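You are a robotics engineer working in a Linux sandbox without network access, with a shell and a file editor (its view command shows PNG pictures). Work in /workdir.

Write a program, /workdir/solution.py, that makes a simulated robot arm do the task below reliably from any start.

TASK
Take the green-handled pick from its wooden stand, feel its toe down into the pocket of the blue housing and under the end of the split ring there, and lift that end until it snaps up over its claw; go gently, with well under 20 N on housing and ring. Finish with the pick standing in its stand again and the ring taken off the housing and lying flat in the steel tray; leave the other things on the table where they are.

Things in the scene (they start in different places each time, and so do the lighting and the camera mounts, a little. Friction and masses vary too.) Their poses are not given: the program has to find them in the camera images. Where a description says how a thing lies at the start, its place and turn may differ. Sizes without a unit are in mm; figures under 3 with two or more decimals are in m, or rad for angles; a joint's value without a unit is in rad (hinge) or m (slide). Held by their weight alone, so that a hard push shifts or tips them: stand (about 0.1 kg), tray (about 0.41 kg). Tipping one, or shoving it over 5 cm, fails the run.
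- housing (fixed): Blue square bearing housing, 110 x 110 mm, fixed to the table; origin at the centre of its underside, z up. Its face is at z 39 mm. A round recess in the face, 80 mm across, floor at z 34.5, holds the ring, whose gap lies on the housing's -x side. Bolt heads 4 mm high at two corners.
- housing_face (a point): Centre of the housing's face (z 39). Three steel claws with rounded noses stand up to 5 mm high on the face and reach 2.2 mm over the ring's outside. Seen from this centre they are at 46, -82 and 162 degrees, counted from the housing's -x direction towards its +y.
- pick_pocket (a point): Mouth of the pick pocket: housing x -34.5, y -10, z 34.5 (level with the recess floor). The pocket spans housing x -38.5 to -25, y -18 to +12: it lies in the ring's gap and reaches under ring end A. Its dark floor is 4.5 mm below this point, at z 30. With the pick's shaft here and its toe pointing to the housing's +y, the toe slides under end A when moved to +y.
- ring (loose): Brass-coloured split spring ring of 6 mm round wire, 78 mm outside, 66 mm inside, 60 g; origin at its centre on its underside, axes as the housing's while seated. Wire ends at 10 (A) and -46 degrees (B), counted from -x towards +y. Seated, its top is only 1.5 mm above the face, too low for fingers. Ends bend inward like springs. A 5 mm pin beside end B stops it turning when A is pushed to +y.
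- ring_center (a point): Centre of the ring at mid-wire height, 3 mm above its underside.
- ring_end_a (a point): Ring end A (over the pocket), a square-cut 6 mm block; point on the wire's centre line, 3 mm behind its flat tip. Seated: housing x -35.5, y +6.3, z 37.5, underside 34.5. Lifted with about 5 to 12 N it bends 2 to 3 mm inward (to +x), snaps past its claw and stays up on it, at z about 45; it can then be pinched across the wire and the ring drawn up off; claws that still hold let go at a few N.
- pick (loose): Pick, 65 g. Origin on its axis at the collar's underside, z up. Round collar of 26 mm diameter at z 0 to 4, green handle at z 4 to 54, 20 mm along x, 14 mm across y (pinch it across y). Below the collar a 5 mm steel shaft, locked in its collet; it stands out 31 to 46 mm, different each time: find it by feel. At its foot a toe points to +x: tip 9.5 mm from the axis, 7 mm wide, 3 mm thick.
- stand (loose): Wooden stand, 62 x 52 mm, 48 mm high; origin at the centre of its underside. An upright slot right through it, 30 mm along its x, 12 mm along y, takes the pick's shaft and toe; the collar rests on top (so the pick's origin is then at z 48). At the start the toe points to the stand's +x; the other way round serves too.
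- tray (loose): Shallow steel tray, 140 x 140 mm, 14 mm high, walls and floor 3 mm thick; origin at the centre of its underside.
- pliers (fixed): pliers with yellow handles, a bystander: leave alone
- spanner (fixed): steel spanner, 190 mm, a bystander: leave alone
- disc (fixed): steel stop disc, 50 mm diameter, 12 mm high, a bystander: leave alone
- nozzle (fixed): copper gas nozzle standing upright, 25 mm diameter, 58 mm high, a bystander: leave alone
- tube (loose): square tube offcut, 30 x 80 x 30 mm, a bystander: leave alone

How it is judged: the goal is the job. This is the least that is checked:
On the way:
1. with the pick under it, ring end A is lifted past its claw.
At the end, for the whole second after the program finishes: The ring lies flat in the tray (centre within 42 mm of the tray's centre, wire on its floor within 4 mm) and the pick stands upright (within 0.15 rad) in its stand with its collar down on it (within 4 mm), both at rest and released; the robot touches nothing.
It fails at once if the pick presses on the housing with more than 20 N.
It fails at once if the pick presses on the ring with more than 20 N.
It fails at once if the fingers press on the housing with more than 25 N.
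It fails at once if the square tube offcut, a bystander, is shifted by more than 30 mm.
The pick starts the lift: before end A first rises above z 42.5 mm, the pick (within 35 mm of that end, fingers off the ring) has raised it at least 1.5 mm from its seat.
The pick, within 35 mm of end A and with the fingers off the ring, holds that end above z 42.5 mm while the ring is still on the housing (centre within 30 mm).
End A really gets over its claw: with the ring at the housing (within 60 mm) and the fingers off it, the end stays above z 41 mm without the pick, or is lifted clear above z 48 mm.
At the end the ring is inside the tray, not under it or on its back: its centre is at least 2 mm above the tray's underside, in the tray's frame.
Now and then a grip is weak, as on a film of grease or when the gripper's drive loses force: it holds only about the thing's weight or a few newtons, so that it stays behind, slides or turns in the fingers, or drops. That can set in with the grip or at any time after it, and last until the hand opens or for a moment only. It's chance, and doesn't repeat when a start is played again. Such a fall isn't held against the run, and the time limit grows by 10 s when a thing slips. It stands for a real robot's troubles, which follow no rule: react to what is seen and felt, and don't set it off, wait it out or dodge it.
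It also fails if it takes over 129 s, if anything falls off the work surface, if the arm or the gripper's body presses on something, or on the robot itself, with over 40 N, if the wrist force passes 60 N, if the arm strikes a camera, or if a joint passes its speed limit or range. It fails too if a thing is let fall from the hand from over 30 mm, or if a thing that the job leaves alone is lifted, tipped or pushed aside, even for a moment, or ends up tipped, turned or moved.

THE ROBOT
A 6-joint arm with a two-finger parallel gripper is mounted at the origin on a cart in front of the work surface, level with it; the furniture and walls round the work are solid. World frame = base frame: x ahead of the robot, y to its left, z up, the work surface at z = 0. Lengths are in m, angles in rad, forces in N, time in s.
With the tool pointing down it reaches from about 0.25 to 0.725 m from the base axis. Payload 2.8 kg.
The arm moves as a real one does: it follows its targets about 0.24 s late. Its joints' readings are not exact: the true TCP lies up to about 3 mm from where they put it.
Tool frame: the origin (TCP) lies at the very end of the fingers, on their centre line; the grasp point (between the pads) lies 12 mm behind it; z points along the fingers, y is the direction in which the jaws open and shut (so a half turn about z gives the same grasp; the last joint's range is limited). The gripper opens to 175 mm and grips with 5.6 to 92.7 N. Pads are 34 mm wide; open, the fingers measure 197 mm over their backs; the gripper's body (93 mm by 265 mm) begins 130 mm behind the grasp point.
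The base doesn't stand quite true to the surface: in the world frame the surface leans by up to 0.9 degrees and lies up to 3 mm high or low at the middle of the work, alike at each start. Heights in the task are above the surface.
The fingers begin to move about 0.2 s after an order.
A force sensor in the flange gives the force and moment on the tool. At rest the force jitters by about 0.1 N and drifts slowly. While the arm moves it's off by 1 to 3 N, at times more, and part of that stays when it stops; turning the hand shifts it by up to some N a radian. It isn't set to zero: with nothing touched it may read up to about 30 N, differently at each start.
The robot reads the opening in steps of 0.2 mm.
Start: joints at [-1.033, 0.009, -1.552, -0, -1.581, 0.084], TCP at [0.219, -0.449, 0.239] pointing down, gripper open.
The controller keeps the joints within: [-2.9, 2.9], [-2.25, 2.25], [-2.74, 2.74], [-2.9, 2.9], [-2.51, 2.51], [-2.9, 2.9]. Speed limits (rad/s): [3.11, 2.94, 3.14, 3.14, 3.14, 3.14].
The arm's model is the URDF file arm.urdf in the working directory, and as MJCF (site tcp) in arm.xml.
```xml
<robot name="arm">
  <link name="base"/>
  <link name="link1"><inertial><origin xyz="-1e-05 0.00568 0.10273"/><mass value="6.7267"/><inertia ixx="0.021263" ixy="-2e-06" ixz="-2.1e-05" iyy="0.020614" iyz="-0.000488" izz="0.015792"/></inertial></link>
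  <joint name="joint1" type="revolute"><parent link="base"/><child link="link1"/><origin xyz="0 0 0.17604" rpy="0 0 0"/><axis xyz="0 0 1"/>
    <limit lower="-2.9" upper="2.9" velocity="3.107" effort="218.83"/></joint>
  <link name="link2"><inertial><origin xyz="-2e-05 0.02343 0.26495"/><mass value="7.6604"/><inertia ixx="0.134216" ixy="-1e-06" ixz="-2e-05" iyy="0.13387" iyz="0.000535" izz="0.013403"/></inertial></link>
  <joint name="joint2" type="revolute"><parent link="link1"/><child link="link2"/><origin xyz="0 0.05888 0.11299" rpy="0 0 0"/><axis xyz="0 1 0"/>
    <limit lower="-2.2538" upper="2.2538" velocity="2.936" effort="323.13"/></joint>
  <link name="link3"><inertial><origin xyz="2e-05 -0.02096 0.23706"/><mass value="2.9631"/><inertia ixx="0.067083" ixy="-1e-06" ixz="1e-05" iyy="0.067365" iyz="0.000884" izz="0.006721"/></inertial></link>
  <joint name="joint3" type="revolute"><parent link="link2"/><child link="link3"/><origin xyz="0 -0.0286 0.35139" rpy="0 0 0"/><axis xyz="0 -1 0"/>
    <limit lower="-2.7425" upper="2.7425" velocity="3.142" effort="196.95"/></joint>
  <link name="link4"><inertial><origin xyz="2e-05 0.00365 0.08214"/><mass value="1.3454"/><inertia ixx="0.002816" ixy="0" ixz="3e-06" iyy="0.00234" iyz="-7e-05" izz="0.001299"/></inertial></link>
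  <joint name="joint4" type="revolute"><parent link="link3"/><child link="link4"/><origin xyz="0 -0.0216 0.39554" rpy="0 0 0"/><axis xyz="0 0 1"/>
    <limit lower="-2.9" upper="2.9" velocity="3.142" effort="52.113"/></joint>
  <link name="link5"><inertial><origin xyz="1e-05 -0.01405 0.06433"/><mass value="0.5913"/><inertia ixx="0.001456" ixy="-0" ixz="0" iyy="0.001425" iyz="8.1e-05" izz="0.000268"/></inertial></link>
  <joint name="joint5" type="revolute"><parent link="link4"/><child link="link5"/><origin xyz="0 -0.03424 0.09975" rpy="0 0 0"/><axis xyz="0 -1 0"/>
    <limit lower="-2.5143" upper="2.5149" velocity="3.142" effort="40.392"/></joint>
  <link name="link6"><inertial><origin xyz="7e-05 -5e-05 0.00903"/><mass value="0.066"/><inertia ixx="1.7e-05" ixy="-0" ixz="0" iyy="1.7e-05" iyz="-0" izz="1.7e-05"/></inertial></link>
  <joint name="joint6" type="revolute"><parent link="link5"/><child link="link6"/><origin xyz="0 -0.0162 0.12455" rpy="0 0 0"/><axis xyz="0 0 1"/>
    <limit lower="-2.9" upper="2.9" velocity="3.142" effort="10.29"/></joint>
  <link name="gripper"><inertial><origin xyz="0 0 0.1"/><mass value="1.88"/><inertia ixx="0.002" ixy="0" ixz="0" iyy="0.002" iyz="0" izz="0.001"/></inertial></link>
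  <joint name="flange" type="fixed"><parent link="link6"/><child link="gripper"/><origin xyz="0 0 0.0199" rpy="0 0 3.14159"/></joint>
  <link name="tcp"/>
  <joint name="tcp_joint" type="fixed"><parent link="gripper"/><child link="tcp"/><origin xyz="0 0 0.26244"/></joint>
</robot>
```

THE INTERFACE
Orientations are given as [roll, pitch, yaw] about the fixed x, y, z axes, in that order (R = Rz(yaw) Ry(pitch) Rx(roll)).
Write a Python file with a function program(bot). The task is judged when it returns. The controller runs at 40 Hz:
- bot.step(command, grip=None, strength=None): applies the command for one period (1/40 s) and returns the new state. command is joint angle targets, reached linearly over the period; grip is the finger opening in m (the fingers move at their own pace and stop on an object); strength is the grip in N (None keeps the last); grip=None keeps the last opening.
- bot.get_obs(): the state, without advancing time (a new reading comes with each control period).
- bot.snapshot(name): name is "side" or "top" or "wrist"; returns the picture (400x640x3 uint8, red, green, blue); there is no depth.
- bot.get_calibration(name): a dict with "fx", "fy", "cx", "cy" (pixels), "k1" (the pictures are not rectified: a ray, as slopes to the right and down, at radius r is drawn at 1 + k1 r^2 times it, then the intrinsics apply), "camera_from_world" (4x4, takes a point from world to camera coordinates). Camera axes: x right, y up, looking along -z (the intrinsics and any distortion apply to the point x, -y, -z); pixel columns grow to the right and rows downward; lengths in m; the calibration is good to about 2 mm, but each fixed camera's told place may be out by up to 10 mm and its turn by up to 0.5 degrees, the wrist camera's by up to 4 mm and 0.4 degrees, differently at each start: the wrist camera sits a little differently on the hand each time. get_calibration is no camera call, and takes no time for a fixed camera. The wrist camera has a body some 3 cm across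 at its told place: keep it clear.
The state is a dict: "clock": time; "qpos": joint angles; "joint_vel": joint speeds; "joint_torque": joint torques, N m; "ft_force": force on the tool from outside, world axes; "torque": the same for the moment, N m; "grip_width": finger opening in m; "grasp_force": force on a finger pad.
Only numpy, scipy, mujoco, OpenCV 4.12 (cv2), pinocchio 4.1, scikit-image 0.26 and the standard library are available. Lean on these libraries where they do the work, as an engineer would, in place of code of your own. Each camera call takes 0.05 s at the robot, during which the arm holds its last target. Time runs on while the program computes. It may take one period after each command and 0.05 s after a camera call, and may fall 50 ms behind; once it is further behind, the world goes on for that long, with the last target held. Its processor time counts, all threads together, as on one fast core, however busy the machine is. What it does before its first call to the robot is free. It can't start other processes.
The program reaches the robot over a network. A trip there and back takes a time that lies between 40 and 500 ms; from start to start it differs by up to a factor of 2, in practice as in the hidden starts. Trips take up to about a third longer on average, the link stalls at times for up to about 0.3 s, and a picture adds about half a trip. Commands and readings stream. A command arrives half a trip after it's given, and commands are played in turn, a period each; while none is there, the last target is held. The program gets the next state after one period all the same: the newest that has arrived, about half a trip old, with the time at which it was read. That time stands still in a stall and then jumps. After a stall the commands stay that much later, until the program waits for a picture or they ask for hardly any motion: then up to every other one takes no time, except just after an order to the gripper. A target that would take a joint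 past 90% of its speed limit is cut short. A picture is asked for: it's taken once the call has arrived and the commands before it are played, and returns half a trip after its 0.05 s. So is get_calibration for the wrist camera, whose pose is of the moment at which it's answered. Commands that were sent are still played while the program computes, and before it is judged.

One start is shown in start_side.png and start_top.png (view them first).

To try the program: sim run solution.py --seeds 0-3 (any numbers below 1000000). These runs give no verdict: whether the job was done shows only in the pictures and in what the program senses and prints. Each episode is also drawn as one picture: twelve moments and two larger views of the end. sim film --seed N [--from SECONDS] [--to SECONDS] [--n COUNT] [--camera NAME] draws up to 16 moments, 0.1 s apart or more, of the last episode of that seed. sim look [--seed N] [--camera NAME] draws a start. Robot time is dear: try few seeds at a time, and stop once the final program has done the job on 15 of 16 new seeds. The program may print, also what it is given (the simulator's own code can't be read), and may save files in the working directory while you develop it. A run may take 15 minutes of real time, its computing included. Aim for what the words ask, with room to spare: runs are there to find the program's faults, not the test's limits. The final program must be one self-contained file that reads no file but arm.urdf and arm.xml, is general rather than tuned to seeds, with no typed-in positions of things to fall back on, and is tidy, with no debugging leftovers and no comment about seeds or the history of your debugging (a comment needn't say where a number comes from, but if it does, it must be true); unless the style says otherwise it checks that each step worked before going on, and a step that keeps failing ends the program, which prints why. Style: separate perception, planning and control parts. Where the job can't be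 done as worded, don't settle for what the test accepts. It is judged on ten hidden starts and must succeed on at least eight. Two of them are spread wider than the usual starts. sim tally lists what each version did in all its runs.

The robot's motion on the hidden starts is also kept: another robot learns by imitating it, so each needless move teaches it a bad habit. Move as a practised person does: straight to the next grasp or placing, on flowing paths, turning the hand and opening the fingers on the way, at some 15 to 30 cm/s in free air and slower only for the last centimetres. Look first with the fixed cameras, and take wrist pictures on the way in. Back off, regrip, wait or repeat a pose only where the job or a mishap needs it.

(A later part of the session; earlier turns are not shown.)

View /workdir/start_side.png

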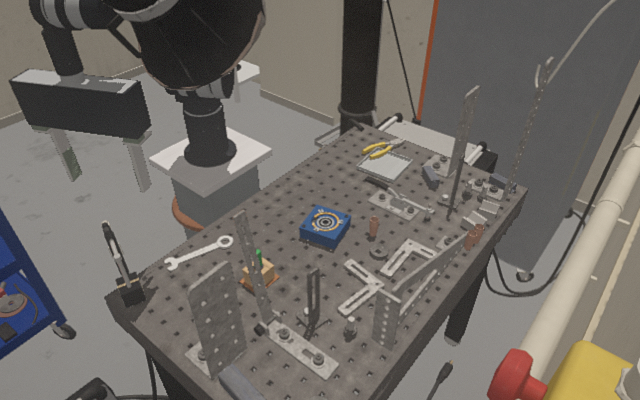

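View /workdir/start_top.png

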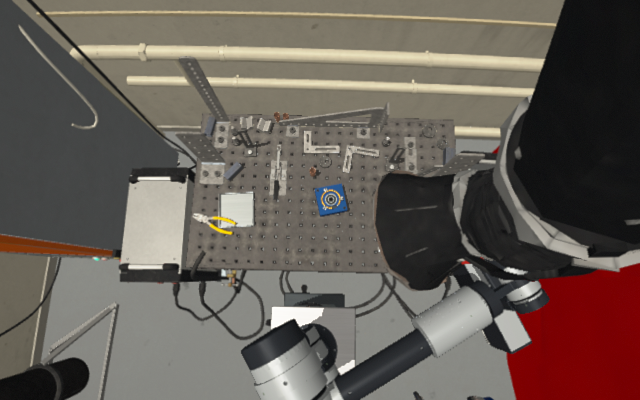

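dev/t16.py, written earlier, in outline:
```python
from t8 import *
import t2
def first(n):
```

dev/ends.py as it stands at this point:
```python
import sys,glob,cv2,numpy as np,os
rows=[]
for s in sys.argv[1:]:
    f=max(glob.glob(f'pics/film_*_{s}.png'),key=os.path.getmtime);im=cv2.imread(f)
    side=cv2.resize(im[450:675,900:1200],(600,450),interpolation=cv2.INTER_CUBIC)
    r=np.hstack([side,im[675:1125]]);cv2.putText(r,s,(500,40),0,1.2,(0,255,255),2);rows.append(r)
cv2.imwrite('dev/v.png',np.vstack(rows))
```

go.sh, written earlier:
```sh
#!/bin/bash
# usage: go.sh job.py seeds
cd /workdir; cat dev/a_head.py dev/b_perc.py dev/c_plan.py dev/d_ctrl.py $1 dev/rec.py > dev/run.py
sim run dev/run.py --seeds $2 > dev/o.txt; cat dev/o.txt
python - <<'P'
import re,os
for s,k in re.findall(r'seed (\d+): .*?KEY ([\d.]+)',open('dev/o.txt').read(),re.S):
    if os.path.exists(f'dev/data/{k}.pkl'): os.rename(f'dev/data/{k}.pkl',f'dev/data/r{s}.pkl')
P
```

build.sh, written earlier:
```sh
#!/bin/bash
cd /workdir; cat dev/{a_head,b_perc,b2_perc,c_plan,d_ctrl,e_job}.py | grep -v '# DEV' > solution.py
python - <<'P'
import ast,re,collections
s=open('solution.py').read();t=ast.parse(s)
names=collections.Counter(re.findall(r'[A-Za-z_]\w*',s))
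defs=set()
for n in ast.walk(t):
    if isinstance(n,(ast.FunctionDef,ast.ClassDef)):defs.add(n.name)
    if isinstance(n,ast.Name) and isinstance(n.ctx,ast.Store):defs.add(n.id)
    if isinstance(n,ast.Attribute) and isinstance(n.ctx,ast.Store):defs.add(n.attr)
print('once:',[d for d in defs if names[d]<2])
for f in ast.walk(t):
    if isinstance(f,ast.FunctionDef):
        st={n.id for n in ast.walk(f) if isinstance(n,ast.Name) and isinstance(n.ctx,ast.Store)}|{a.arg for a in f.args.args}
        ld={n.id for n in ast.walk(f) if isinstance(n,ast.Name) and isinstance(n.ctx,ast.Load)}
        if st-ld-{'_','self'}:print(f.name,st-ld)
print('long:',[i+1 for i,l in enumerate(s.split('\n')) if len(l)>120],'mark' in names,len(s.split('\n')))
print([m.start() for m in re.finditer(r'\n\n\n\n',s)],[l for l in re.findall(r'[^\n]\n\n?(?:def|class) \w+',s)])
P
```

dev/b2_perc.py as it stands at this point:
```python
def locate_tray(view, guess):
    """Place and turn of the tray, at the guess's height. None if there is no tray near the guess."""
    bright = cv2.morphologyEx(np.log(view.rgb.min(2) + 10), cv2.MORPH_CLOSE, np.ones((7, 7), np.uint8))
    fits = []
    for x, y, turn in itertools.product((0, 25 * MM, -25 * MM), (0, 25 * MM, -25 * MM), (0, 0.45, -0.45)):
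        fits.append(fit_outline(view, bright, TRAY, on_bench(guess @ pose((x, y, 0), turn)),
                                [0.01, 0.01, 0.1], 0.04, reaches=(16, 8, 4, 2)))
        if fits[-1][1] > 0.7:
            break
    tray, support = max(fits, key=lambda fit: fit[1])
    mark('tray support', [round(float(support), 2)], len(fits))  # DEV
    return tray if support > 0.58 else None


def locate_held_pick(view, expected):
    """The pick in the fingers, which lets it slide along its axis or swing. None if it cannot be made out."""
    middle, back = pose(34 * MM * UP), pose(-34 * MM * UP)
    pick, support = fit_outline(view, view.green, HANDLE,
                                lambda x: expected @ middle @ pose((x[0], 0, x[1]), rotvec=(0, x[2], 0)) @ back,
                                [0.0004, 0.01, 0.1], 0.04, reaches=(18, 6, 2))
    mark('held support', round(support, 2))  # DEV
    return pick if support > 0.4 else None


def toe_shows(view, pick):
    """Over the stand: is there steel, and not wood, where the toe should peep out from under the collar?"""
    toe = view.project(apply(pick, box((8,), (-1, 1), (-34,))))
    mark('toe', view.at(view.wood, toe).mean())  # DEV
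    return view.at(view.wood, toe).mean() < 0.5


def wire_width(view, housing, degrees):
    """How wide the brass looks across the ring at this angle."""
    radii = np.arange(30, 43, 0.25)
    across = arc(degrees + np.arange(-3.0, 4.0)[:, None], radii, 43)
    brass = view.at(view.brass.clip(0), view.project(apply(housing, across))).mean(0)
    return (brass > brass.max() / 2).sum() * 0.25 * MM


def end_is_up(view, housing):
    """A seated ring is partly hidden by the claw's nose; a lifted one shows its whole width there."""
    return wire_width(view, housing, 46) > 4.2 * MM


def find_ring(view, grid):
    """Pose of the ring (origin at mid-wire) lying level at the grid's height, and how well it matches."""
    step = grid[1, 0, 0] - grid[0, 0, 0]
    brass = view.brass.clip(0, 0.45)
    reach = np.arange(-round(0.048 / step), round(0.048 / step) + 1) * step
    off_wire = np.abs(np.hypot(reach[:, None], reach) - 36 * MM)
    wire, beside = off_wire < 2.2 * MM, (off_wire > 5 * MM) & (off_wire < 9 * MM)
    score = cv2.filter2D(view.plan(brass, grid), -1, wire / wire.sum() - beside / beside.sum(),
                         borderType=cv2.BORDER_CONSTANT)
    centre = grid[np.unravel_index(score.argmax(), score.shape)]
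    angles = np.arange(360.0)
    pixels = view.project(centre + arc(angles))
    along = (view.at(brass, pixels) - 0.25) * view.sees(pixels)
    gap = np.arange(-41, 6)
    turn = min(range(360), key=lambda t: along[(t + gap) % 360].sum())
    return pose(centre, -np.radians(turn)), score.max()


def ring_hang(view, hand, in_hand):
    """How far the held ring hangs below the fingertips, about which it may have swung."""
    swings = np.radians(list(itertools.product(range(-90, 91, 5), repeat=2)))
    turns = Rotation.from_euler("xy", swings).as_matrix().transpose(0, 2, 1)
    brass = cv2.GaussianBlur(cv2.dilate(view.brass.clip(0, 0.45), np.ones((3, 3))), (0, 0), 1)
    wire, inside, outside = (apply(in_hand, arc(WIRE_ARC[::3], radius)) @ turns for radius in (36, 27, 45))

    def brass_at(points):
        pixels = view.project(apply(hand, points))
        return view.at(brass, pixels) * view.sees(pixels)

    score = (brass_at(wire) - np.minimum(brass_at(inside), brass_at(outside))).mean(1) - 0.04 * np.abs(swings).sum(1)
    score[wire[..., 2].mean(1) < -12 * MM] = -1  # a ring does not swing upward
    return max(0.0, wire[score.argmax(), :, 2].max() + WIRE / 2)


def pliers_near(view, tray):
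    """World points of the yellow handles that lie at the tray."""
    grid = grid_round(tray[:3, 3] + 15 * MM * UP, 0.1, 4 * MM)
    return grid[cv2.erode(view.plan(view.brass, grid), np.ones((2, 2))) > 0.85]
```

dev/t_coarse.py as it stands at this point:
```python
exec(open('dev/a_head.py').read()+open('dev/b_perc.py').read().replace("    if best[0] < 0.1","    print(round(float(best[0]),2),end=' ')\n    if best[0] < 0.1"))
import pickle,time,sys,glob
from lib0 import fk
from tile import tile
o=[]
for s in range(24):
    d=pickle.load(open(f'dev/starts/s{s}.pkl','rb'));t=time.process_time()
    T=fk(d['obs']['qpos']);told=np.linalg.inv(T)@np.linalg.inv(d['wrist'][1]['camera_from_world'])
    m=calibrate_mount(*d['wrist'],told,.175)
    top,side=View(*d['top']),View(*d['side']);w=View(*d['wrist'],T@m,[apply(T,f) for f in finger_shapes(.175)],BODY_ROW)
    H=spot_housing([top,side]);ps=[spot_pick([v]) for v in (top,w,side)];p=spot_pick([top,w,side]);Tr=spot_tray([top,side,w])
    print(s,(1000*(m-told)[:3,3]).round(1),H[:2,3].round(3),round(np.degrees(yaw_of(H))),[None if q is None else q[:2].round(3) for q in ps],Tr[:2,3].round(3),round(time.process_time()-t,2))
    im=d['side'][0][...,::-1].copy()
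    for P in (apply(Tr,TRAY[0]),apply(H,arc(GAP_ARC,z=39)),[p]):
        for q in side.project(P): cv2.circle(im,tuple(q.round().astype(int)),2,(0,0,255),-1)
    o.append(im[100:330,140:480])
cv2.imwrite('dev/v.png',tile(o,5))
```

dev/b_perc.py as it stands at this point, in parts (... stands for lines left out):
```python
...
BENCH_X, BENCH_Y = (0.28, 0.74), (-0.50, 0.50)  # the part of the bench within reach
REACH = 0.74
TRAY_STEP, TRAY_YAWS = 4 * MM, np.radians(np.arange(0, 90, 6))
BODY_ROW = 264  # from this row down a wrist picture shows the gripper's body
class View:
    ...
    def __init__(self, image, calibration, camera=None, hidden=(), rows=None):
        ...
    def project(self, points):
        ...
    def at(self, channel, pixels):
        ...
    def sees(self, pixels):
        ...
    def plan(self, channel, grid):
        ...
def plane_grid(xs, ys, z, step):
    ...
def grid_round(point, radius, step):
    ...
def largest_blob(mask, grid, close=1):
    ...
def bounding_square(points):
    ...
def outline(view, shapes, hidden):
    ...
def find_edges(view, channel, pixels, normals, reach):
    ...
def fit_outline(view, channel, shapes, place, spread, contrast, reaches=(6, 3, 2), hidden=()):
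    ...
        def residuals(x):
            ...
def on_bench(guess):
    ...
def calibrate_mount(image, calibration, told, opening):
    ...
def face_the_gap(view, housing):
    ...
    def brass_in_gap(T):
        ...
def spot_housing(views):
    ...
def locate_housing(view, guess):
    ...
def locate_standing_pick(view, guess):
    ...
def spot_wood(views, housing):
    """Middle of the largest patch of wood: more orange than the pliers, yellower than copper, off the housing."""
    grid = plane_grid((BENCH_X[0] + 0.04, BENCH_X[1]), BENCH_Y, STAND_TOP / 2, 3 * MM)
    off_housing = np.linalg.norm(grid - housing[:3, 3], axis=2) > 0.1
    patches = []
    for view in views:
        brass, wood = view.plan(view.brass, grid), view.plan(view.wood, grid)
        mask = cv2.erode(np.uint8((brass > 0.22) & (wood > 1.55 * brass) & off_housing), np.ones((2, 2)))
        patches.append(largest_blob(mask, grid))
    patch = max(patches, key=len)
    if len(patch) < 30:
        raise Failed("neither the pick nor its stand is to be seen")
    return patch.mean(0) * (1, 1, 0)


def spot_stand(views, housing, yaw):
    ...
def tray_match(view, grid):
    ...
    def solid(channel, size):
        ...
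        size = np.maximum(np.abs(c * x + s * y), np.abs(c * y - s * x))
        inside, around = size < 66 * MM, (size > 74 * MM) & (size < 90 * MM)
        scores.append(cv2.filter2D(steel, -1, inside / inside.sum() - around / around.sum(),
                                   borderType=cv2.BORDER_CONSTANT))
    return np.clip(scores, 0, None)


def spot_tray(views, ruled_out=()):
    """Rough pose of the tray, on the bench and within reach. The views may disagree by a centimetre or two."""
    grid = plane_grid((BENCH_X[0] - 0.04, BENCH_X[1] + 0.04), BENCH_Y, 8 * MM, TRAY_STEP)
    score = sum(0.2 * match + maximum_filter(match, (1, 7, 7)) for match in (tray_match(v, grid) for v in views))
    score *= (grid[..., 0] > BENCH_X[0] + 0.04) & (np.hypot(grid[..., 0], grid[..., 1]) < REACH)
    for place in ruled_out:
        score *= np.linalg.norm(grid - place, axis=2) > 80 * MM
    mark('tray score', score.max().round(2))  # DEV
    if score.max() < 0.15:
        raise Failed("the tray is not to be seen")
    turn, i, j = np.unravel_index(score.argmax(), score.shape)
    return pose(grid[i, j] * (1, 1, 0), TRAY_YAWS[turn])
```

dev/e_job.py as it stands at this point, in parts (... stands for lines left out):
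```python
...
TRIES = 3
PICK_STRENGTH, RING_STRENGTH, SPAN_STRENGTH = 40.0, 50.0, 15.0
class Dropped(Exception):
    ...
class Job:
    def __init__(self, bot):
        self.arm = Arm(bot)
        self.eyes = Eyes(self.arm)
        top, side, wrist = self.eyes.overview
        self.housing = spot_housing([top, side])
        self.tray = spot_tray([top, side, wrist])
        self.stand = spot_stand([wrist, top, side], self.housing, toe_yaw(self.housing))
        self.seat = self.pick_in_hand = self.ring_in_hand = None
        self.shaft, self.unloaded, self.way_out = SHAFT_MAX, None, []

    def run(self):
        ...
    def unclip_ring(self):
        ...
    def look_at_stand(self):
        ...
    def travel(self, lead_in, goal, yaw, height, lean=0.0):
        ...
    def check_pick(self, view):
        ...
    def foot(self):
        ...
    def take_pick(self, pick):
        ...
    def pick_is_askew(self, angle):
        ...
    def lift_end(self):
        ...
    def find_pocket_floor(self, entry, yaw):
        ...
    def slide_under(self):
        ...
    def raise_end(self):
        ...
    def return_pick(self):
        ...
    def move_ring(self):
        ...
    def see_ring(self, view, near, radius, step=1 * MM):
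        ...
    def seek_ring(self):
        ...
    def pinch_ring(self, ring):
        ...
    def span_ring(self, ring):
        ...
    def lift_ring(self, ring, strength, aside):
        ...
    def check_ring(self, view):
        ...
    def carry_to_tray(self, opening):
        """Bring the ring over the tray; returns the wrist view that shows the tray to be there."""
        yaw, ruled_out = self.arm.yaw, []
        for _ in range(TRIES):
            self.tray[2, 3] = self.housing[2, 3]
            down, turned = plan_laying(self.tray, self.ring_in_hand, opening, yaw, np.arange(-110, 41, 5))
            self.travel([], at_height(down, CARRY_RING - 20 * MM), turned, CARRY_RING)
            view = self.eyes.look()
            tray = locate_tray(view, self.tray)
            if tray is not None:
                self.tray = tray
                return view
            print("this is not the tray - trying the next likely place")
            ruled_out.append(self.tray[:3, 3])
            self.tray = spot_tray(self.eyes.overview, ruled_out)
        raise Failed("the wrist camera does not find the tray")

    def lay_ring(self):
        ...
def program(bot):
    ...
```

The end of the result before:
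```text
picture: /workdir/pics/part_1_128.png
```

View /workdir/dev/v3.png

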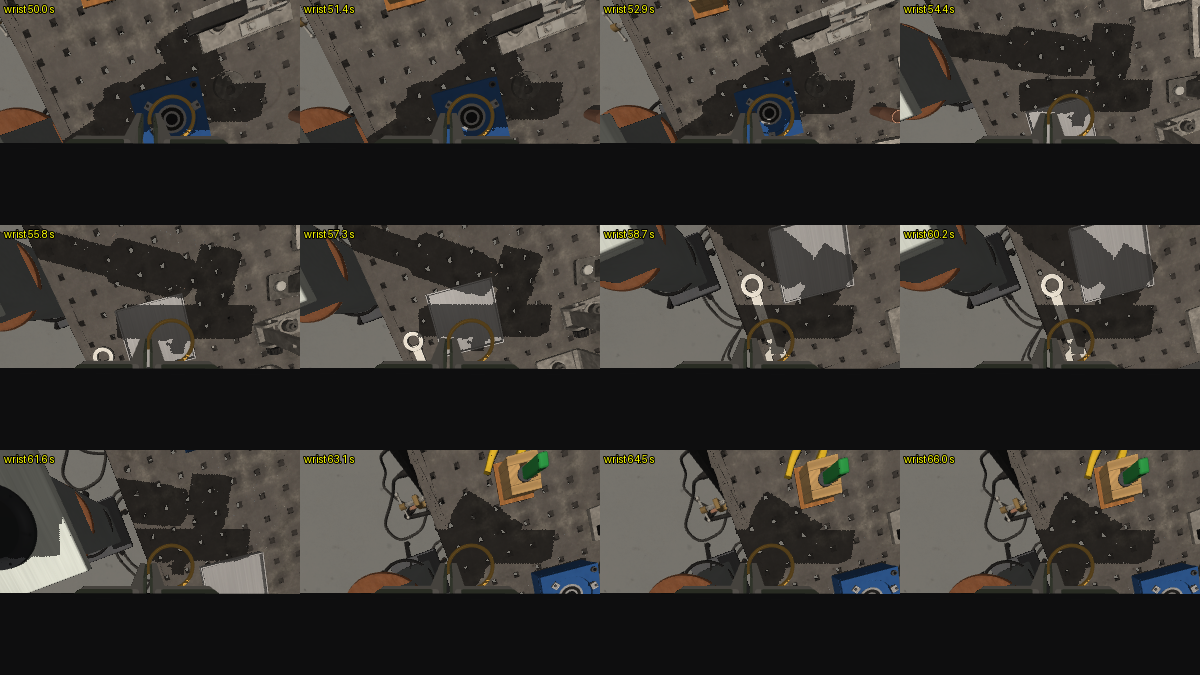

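```bash
cd /workdir; dev/go.sh dev/e_job.py 128 | grep -E "seed|tray|width|lifted|support|see"; cat > dev/t20.py <<'E'
from t16 import *
def hover(n):
    V=load(f'r{n}');F,_=first(n);P=spot_tray([*F,V[0]])
    return P,[v for v in V[5:] if abs(v.hand[2,3]-.09)<.006 and np.linalg.norm(v.hand[:2,3]-P[:2,3])<.09][0],V
if __name__=='__main__':
  o=[]
  for n in (128,116,18):
    P,v,V=hover(n);c=lambda x:cv2.resize(np.ascontiguousarray(x[70:270,220:420]),(600,600),interpolation=cv2.INTER_CUBIC);g=lambda x:cv2.cvtColor(np.clip(x*255,0,255).astype(np.uint8),cv2.COLOR_GRAY2BGR)
    im=v.rgb[...,::-1].astype(np.uint8).copy()
    for q in v.project(apply(P,TRAY[0])): cv2.circle(im,tuple(q.round().astype(int)),1,(0,0,255),-1)
    bright = cv2.morphologyEx(np.log(v.rgb.min(2) + 10), cv2.MORPH_CLOSE, np.ones((7, 7), np.uint8))
    o+=[c(im),c(g((bright-3.3)/2.3)),c(g(cv2.GaussianBlur(v.blue,(0,0),1)*3+.8))]
  cv2.imwrite('dev/v.png',tile(o,3))
E
python dev/t20.py
```

View /workdir/dev/v.png

```text
seed 128: ran (69.83 s, 3.64 s of it while the program computed)
    [2.1] tray score 0.54
    [10.6] held support 1.0
    [13.6] held support 1.0
    [13.6] housing support 0.95
    [37.0] lifted False 0.00525
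    [37.0] held support 1.0
    [40.5] held support 1.0
    [49.1] housing support 1.0
    [59.1] tray support [0.57] 27
    this is not the tray - trying the next likely place
    [59.4] tray score 0.35
    [62.5] tray support [0.18] 27
    this is not the tray - trying the next likely place
    [62.8] tray score 0.3
    [67.9] tray support [0.22] 27
    this is not the tray - trying the next likely place
    [68.2] tray score 0.27
    stopped: the wrist camera does not find the tray
seed 128 drawn, picture: /workdir/pics/film_102_128.png
```

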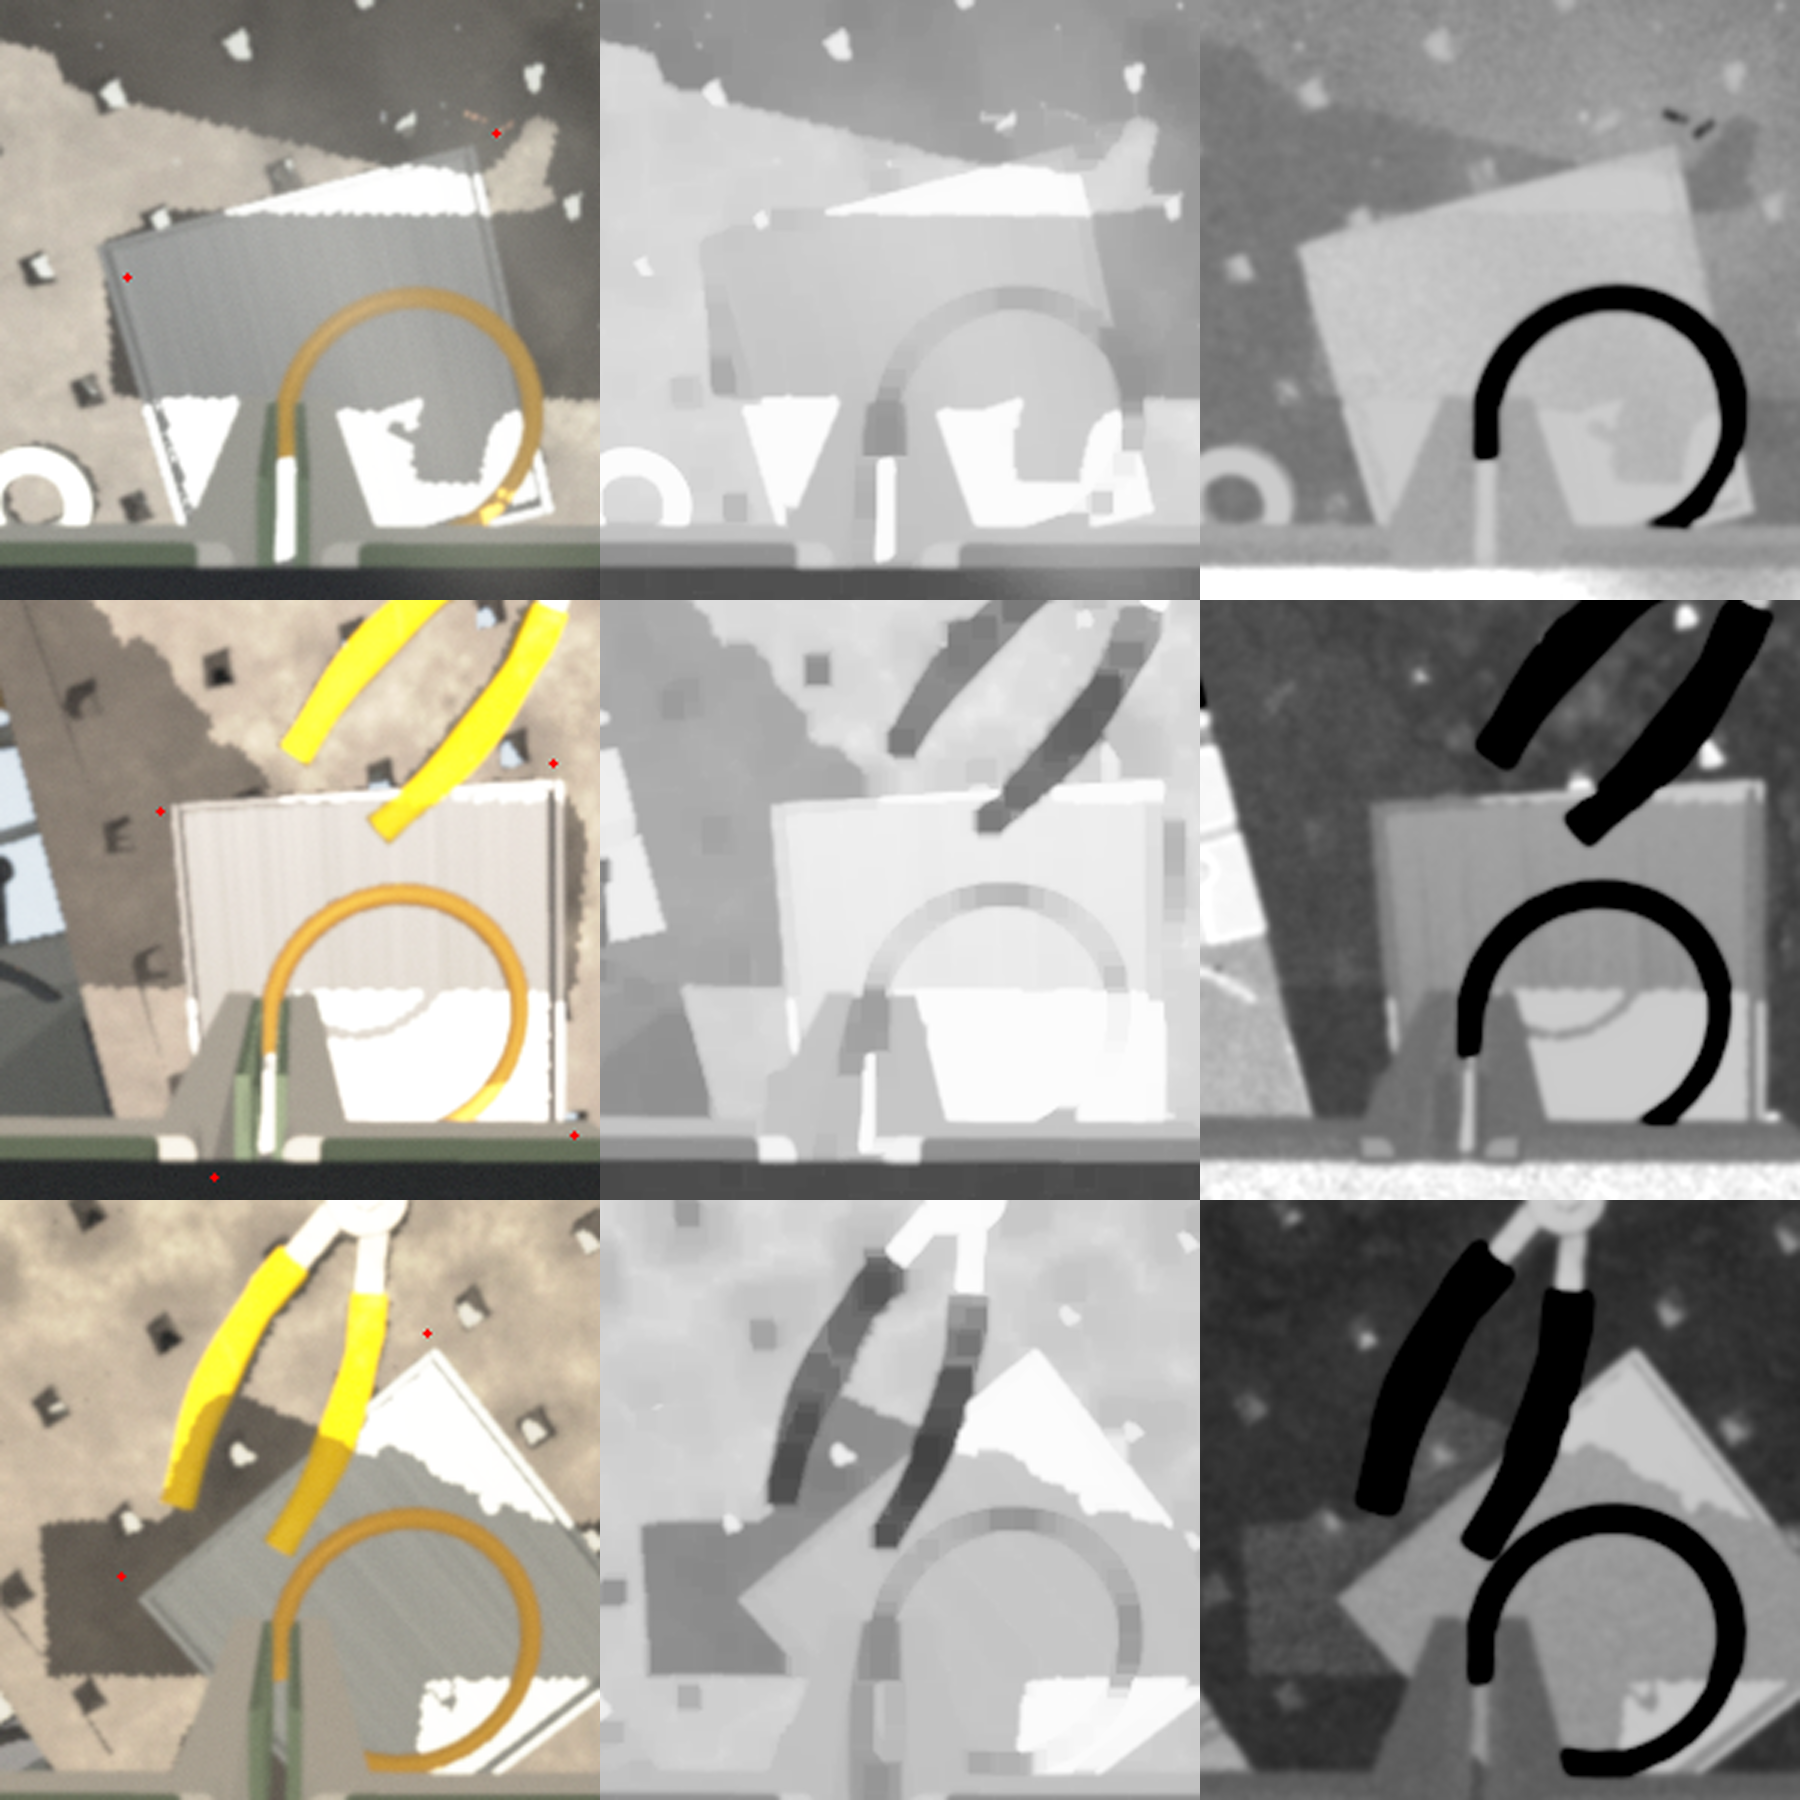

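```bash
cd /workdir; python - <<'E'
def sub(f,a,b):
    s=open(f).read(); assert s.count(a)==1,(f,a); open(f,'w').write(s.replace(a,b))
s=open('dev/b2_perc.py').read();i=s.index('def locate_held_pick')
open('dev/b2_perc.py','w').write('''def locate_tray(view, guess):
    """Place and turn of the tray, at the guess's height. None if there is no tray near the guess.

    The steel is bluer than the bench, which holds in the hand's shadow, and lighter, which holds in any light's hue.
    """
    bluer = cv2.morphologyEx(cv2.GaussianBlur(3 * view.blue, (0, 0), 0.8), cv2.MORPH_CLOSE, np.ones((13, 13), np.uint8))
    lighter = cv2.morphologyEx(np.log(view.rgb.min(2) + 10), cv2.MORPH_CLOSE, np.ones((7, 7), np.uint8))
    shifts, fits = (0, 25 * MM, -25 * MM), []
    for turn, x, y, channel in itertools.product((0, 0.45, -0.45), shifts, shifts, (bluer, lighter)):
        fits.append(fit_outline(view, channel, TRAY, on_bench(guess @ pose((x, y, 0), turn)),
                                [0.01, 0.01, 0.1], 0.03, reaches=(16, 8, 4, 2)))
        if fits[-1][1] > 0.7:
            break
    tray, support = max(fits, key=lambda fit: fit[1])
    mark('tray support', [round(float(support), 2)], len(fits))  # DEV
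    return tray if support > 0.55 else None


'''+s[i:])
sub('dev/b_perc.py','def spot_tray(views, ruled_out=()):','def spot_tray(views, ruled_out):')
sub('dev/b_perc.py','axis=2) > 80 * MM','axis=2) > 0.1')
sub('dev/e_job.py','''        self.tray = spot_tray([top, side, wrist])
        self.stand = spot_stand([wrist, top, side], self.housing, toe_yaw(self.housing))
''','''        self.stand = spot_stand([wrist, top, side], self.housing, toe_yaw(self.housing))
        self.not_tray = [self.housing[:3, 3], self.stand[:3, 3]]
        self.tray = spot_tray(self.eyes.overview, self.not_tray)
''')
sub('dev/e_job.py','''        yaw, ruled_out = self.arm.yaw, []
''','''        yaw = self.arm.yaw
''')
sub('dev/e_job.py','''            ruled_out.append(self.tray[:3, 3])
            self.tray = spot_tray(self.eyes.overview, ruled_out)
''','''            self.not_tray.append(self.tray[:3, 3])
            self.tray = spot_tray(self.eyes.overview, self.not_tray)
''')
sub('dev/e_job.py','"this is not the tray - trying the next likely place"','"the tray is not here - looking for another likely place"')
E
sed -i 's/spot_tray(\[\*F,V\[0\]\])/spot_tray([*F,V[0]],[])/' dev/t20.py
cat > dev/t21.py <<'E'
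from t20 import *
M=[];t2.mark=lambda *a:M.append(a);rng=np.random.default_rng(0);FP=[]
for n in [4,5,6,7,8,10,11,12,13,17,18,22,33,40,73,200,114,116,128]:
    P,v,V=hover(n);T=locate_tray(v,P);print(n,M[-1][1:],((T-P)[:2,3]*1e3).round(),end=' | ')
    l=cv2.morphologyEx(np.log(v.rgb.min(2) + 10), cv2.MORPH_CLOSE, np.ones((7, 7), np.uint8));T3,s=fit_outline(v,l,TRAY,on_bench(T),[.01,.01,.1],.03,reaches=(4,2));print('light',round(s,2),((T3-T)[:2,3]*1e3).round(1),end=' | ')
    for k in range(4):
        a=rng.uniform(0,7);T2=locate_tray(v,pose(T[:3,3]+.03*np.array([np.cos(a),np.sin(a),0]),a));print(None if T2 is None else round(np.linalg.norm((T2-T)[:2,3])*1e3),end=' ')
    for k in range(10):
        v=V[1];g=pose(np.r_[v.camera[:2,3]+rng.uniform(-.15,.15,2),0],rng.uniform(0,7))
        if np.linalg.norm((g-P)[:2,3])>.2 and .32<g[0,3] and np.linalg.norm(g[:2,3])<.74 and v.sees(v.project(g[None,:3,3]))[0]: locate_tray(v,g);FP.append((max(M[-1][1]),n,g[:2,3].round(2)))
    print()
print(len(FP),*sorted(FP,key=lambda f:-f[0])[:8],sep='\n')
for s in [*range(84),102,*range(200,260)]:
    vs=views(s);H=spot_housing(vs[:2]);S=spot_stand([vs[2],*vs[:2]],H,1.57)
    if np.abs(spot_tray(vs,[])-spot_tray(vs,[H[:3,3],S[:3,3]])).max()>0:print('differs',s)
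E
python dev/t21.py
```

```text
4 ([0.79], 1) [ 0. -4.] | light 0.89 [-0.2  0. ] | 0 0 0 0 
5 ([0.83], 2) [-1. -1.] | light 0.83 [-0. -0.] | 0 0 0 0 
6 ([0.9], 1) [-4.  1.] | light 0.98 [ 0.  -0.2] | 0 0 0 0 
7 ([0.82], 2) [-2. -4.] | light 0.82 [ 0. -0.] | 0 0 0 0 
8 ([0.87], 2) [-2.  5.] | light 0.87 [-0.  0.] | 0 0 0 0 
10 ([0.93], 1) [ 0. -8.] | light 0.92 [0.1 0. ] | 0 0 0 0 
11 ([0.91], 1) [ 1. -2.] | light 0.98 [0.4 0. ] | 0 0 0 0 
12 ([0.76], 1) [-0. -4.] | light 0.91 [-0.1 -0.3] | 0 0 0 0 
13 ([0.79], 1) [ 2. -6.] | light 0.88 [-0.1 -0.3] | 0 0 0 0 
17 ([0.83], 1) [2. 3.] | light 0.96 [ 0. -0.] | 0 0 0 7 
18 ([0.85], 1) [ 3. -8.] | light 0.82 [0.1 0. ] | 0 0 0 0 
22 ([0.77], 1) [-2. -2.] | light 0.93 [-0.3 -0.1] | 0 0 0 0 
33 ([0.87], 2) [3. 0.] | light 0.87 [ 0. -0.] | 0 0 0 0 
40 ([0.78], 2) [3. 0.] | light 0.78 [0. 0.] | 0 0 0 0 
73 ([0.78], 1) [7. 1.] | light 0.86 [-0.  -0.3] | 0 0 0 0 
200 ([0.84], 2) [2. 1.] | light 0.84 [0. 0.] | 0 0 0 0 
114 ([0.88], 2) [ 1. -4.] | light 0.88 [ 0. -0.] | 0 0 0 0 
116 ([0.75], 2) [-0. -2.] | light 0.75 [-0. -0.] | 0 0 0 0 
128 ([0.7], 54) [-15.   7.] | light 0.58 [-0.3  0. ] | 0 0 0 0 
139
(0.6, 13, array([ 0.71, -0.17]))
(0.59, 128, array([0.6 , 0.22]))
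(0.56, 12, array([0.35, 0.59]))
(0.55, 7, array([0.61, 0.1 ]))
(0.54, 4, array([0.62, 0.13]))
(0.54, 12, array([0.42, 0.33]))
(0.53, 11, array([0.52, 0.23]))
(0.53, 11, array([0.55, 0.26]))
```

```bash
cd /workdir; sed -i 's/if fits\[-1\]\[1\] > 0.7:/if fits[-1][1] > 0.68:/' dev/b2_perc.py; dev/build.sh; md5sum solution.py; sim run solution.py --seeds 128-132 | grep -v drawn; python dev/ends.py 128 129 130 131 132
```

View /workdir/dev/v.png

```text
once: ['program']
long: [] False 1155
[] ['s\n\ndef pose', 'l\n\nclass Kinematics']
7ba588fae2b95886a3c090e3c27505c3  solution.py
seed 128: ran (68.83 s, 1.73 s of it while the program computed)
  peaks (forces smoothed over 0.04 s; joint_speed as a share of its limit): {'wrist_N': 11.09, 'joint_speed': 0.26}
  printed:
    done: the ring lies in the tray and the pick is in its stand
seed 129: ran (53.98 s, 0.69 s of it while the program computed)
  peaks (forces smoothed over 0.04 s; joint_speed as a share of its limit): {'wrist_N': 9.1, 'joint_speed': 0.24}
  printed:
    done: the ring lies in the tray and the pick is in its stand
seed 130: ran (69.18 s, 0.43 s of it while the program computed)
  peaks (forces smoothed over 0.04 s; joint_speed as a share of its limit): {'wrist_N': 10.12, 'joint_speed': 0.26}
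  printed:
    done: the ring lies in the tray and the pick is in its stand
seed 131: ran (59.7 s, 1.11 s of it while the program computed)
  peaks (forces smoothed over 0.04 s; joint_speed as a share of its limit): {'wrist_N': 10.3, 'joint_speed': 0.4}
  printed:
    done: the ring lies in the tray and the pick is in its stand
seed 132: ran (61.99 s, 0.36 s of it while the program computed)
  peaks (forces smoothed over 0.04 s; joint_speed as a share of its limit): {'wrist_N': 9.37, 'joint_speed': 0.25}
  printed:
    the grip on the pick is weak - setting it down and gripping again
    done: the ring lies in the tray and the pick is in its stand
5 run
```

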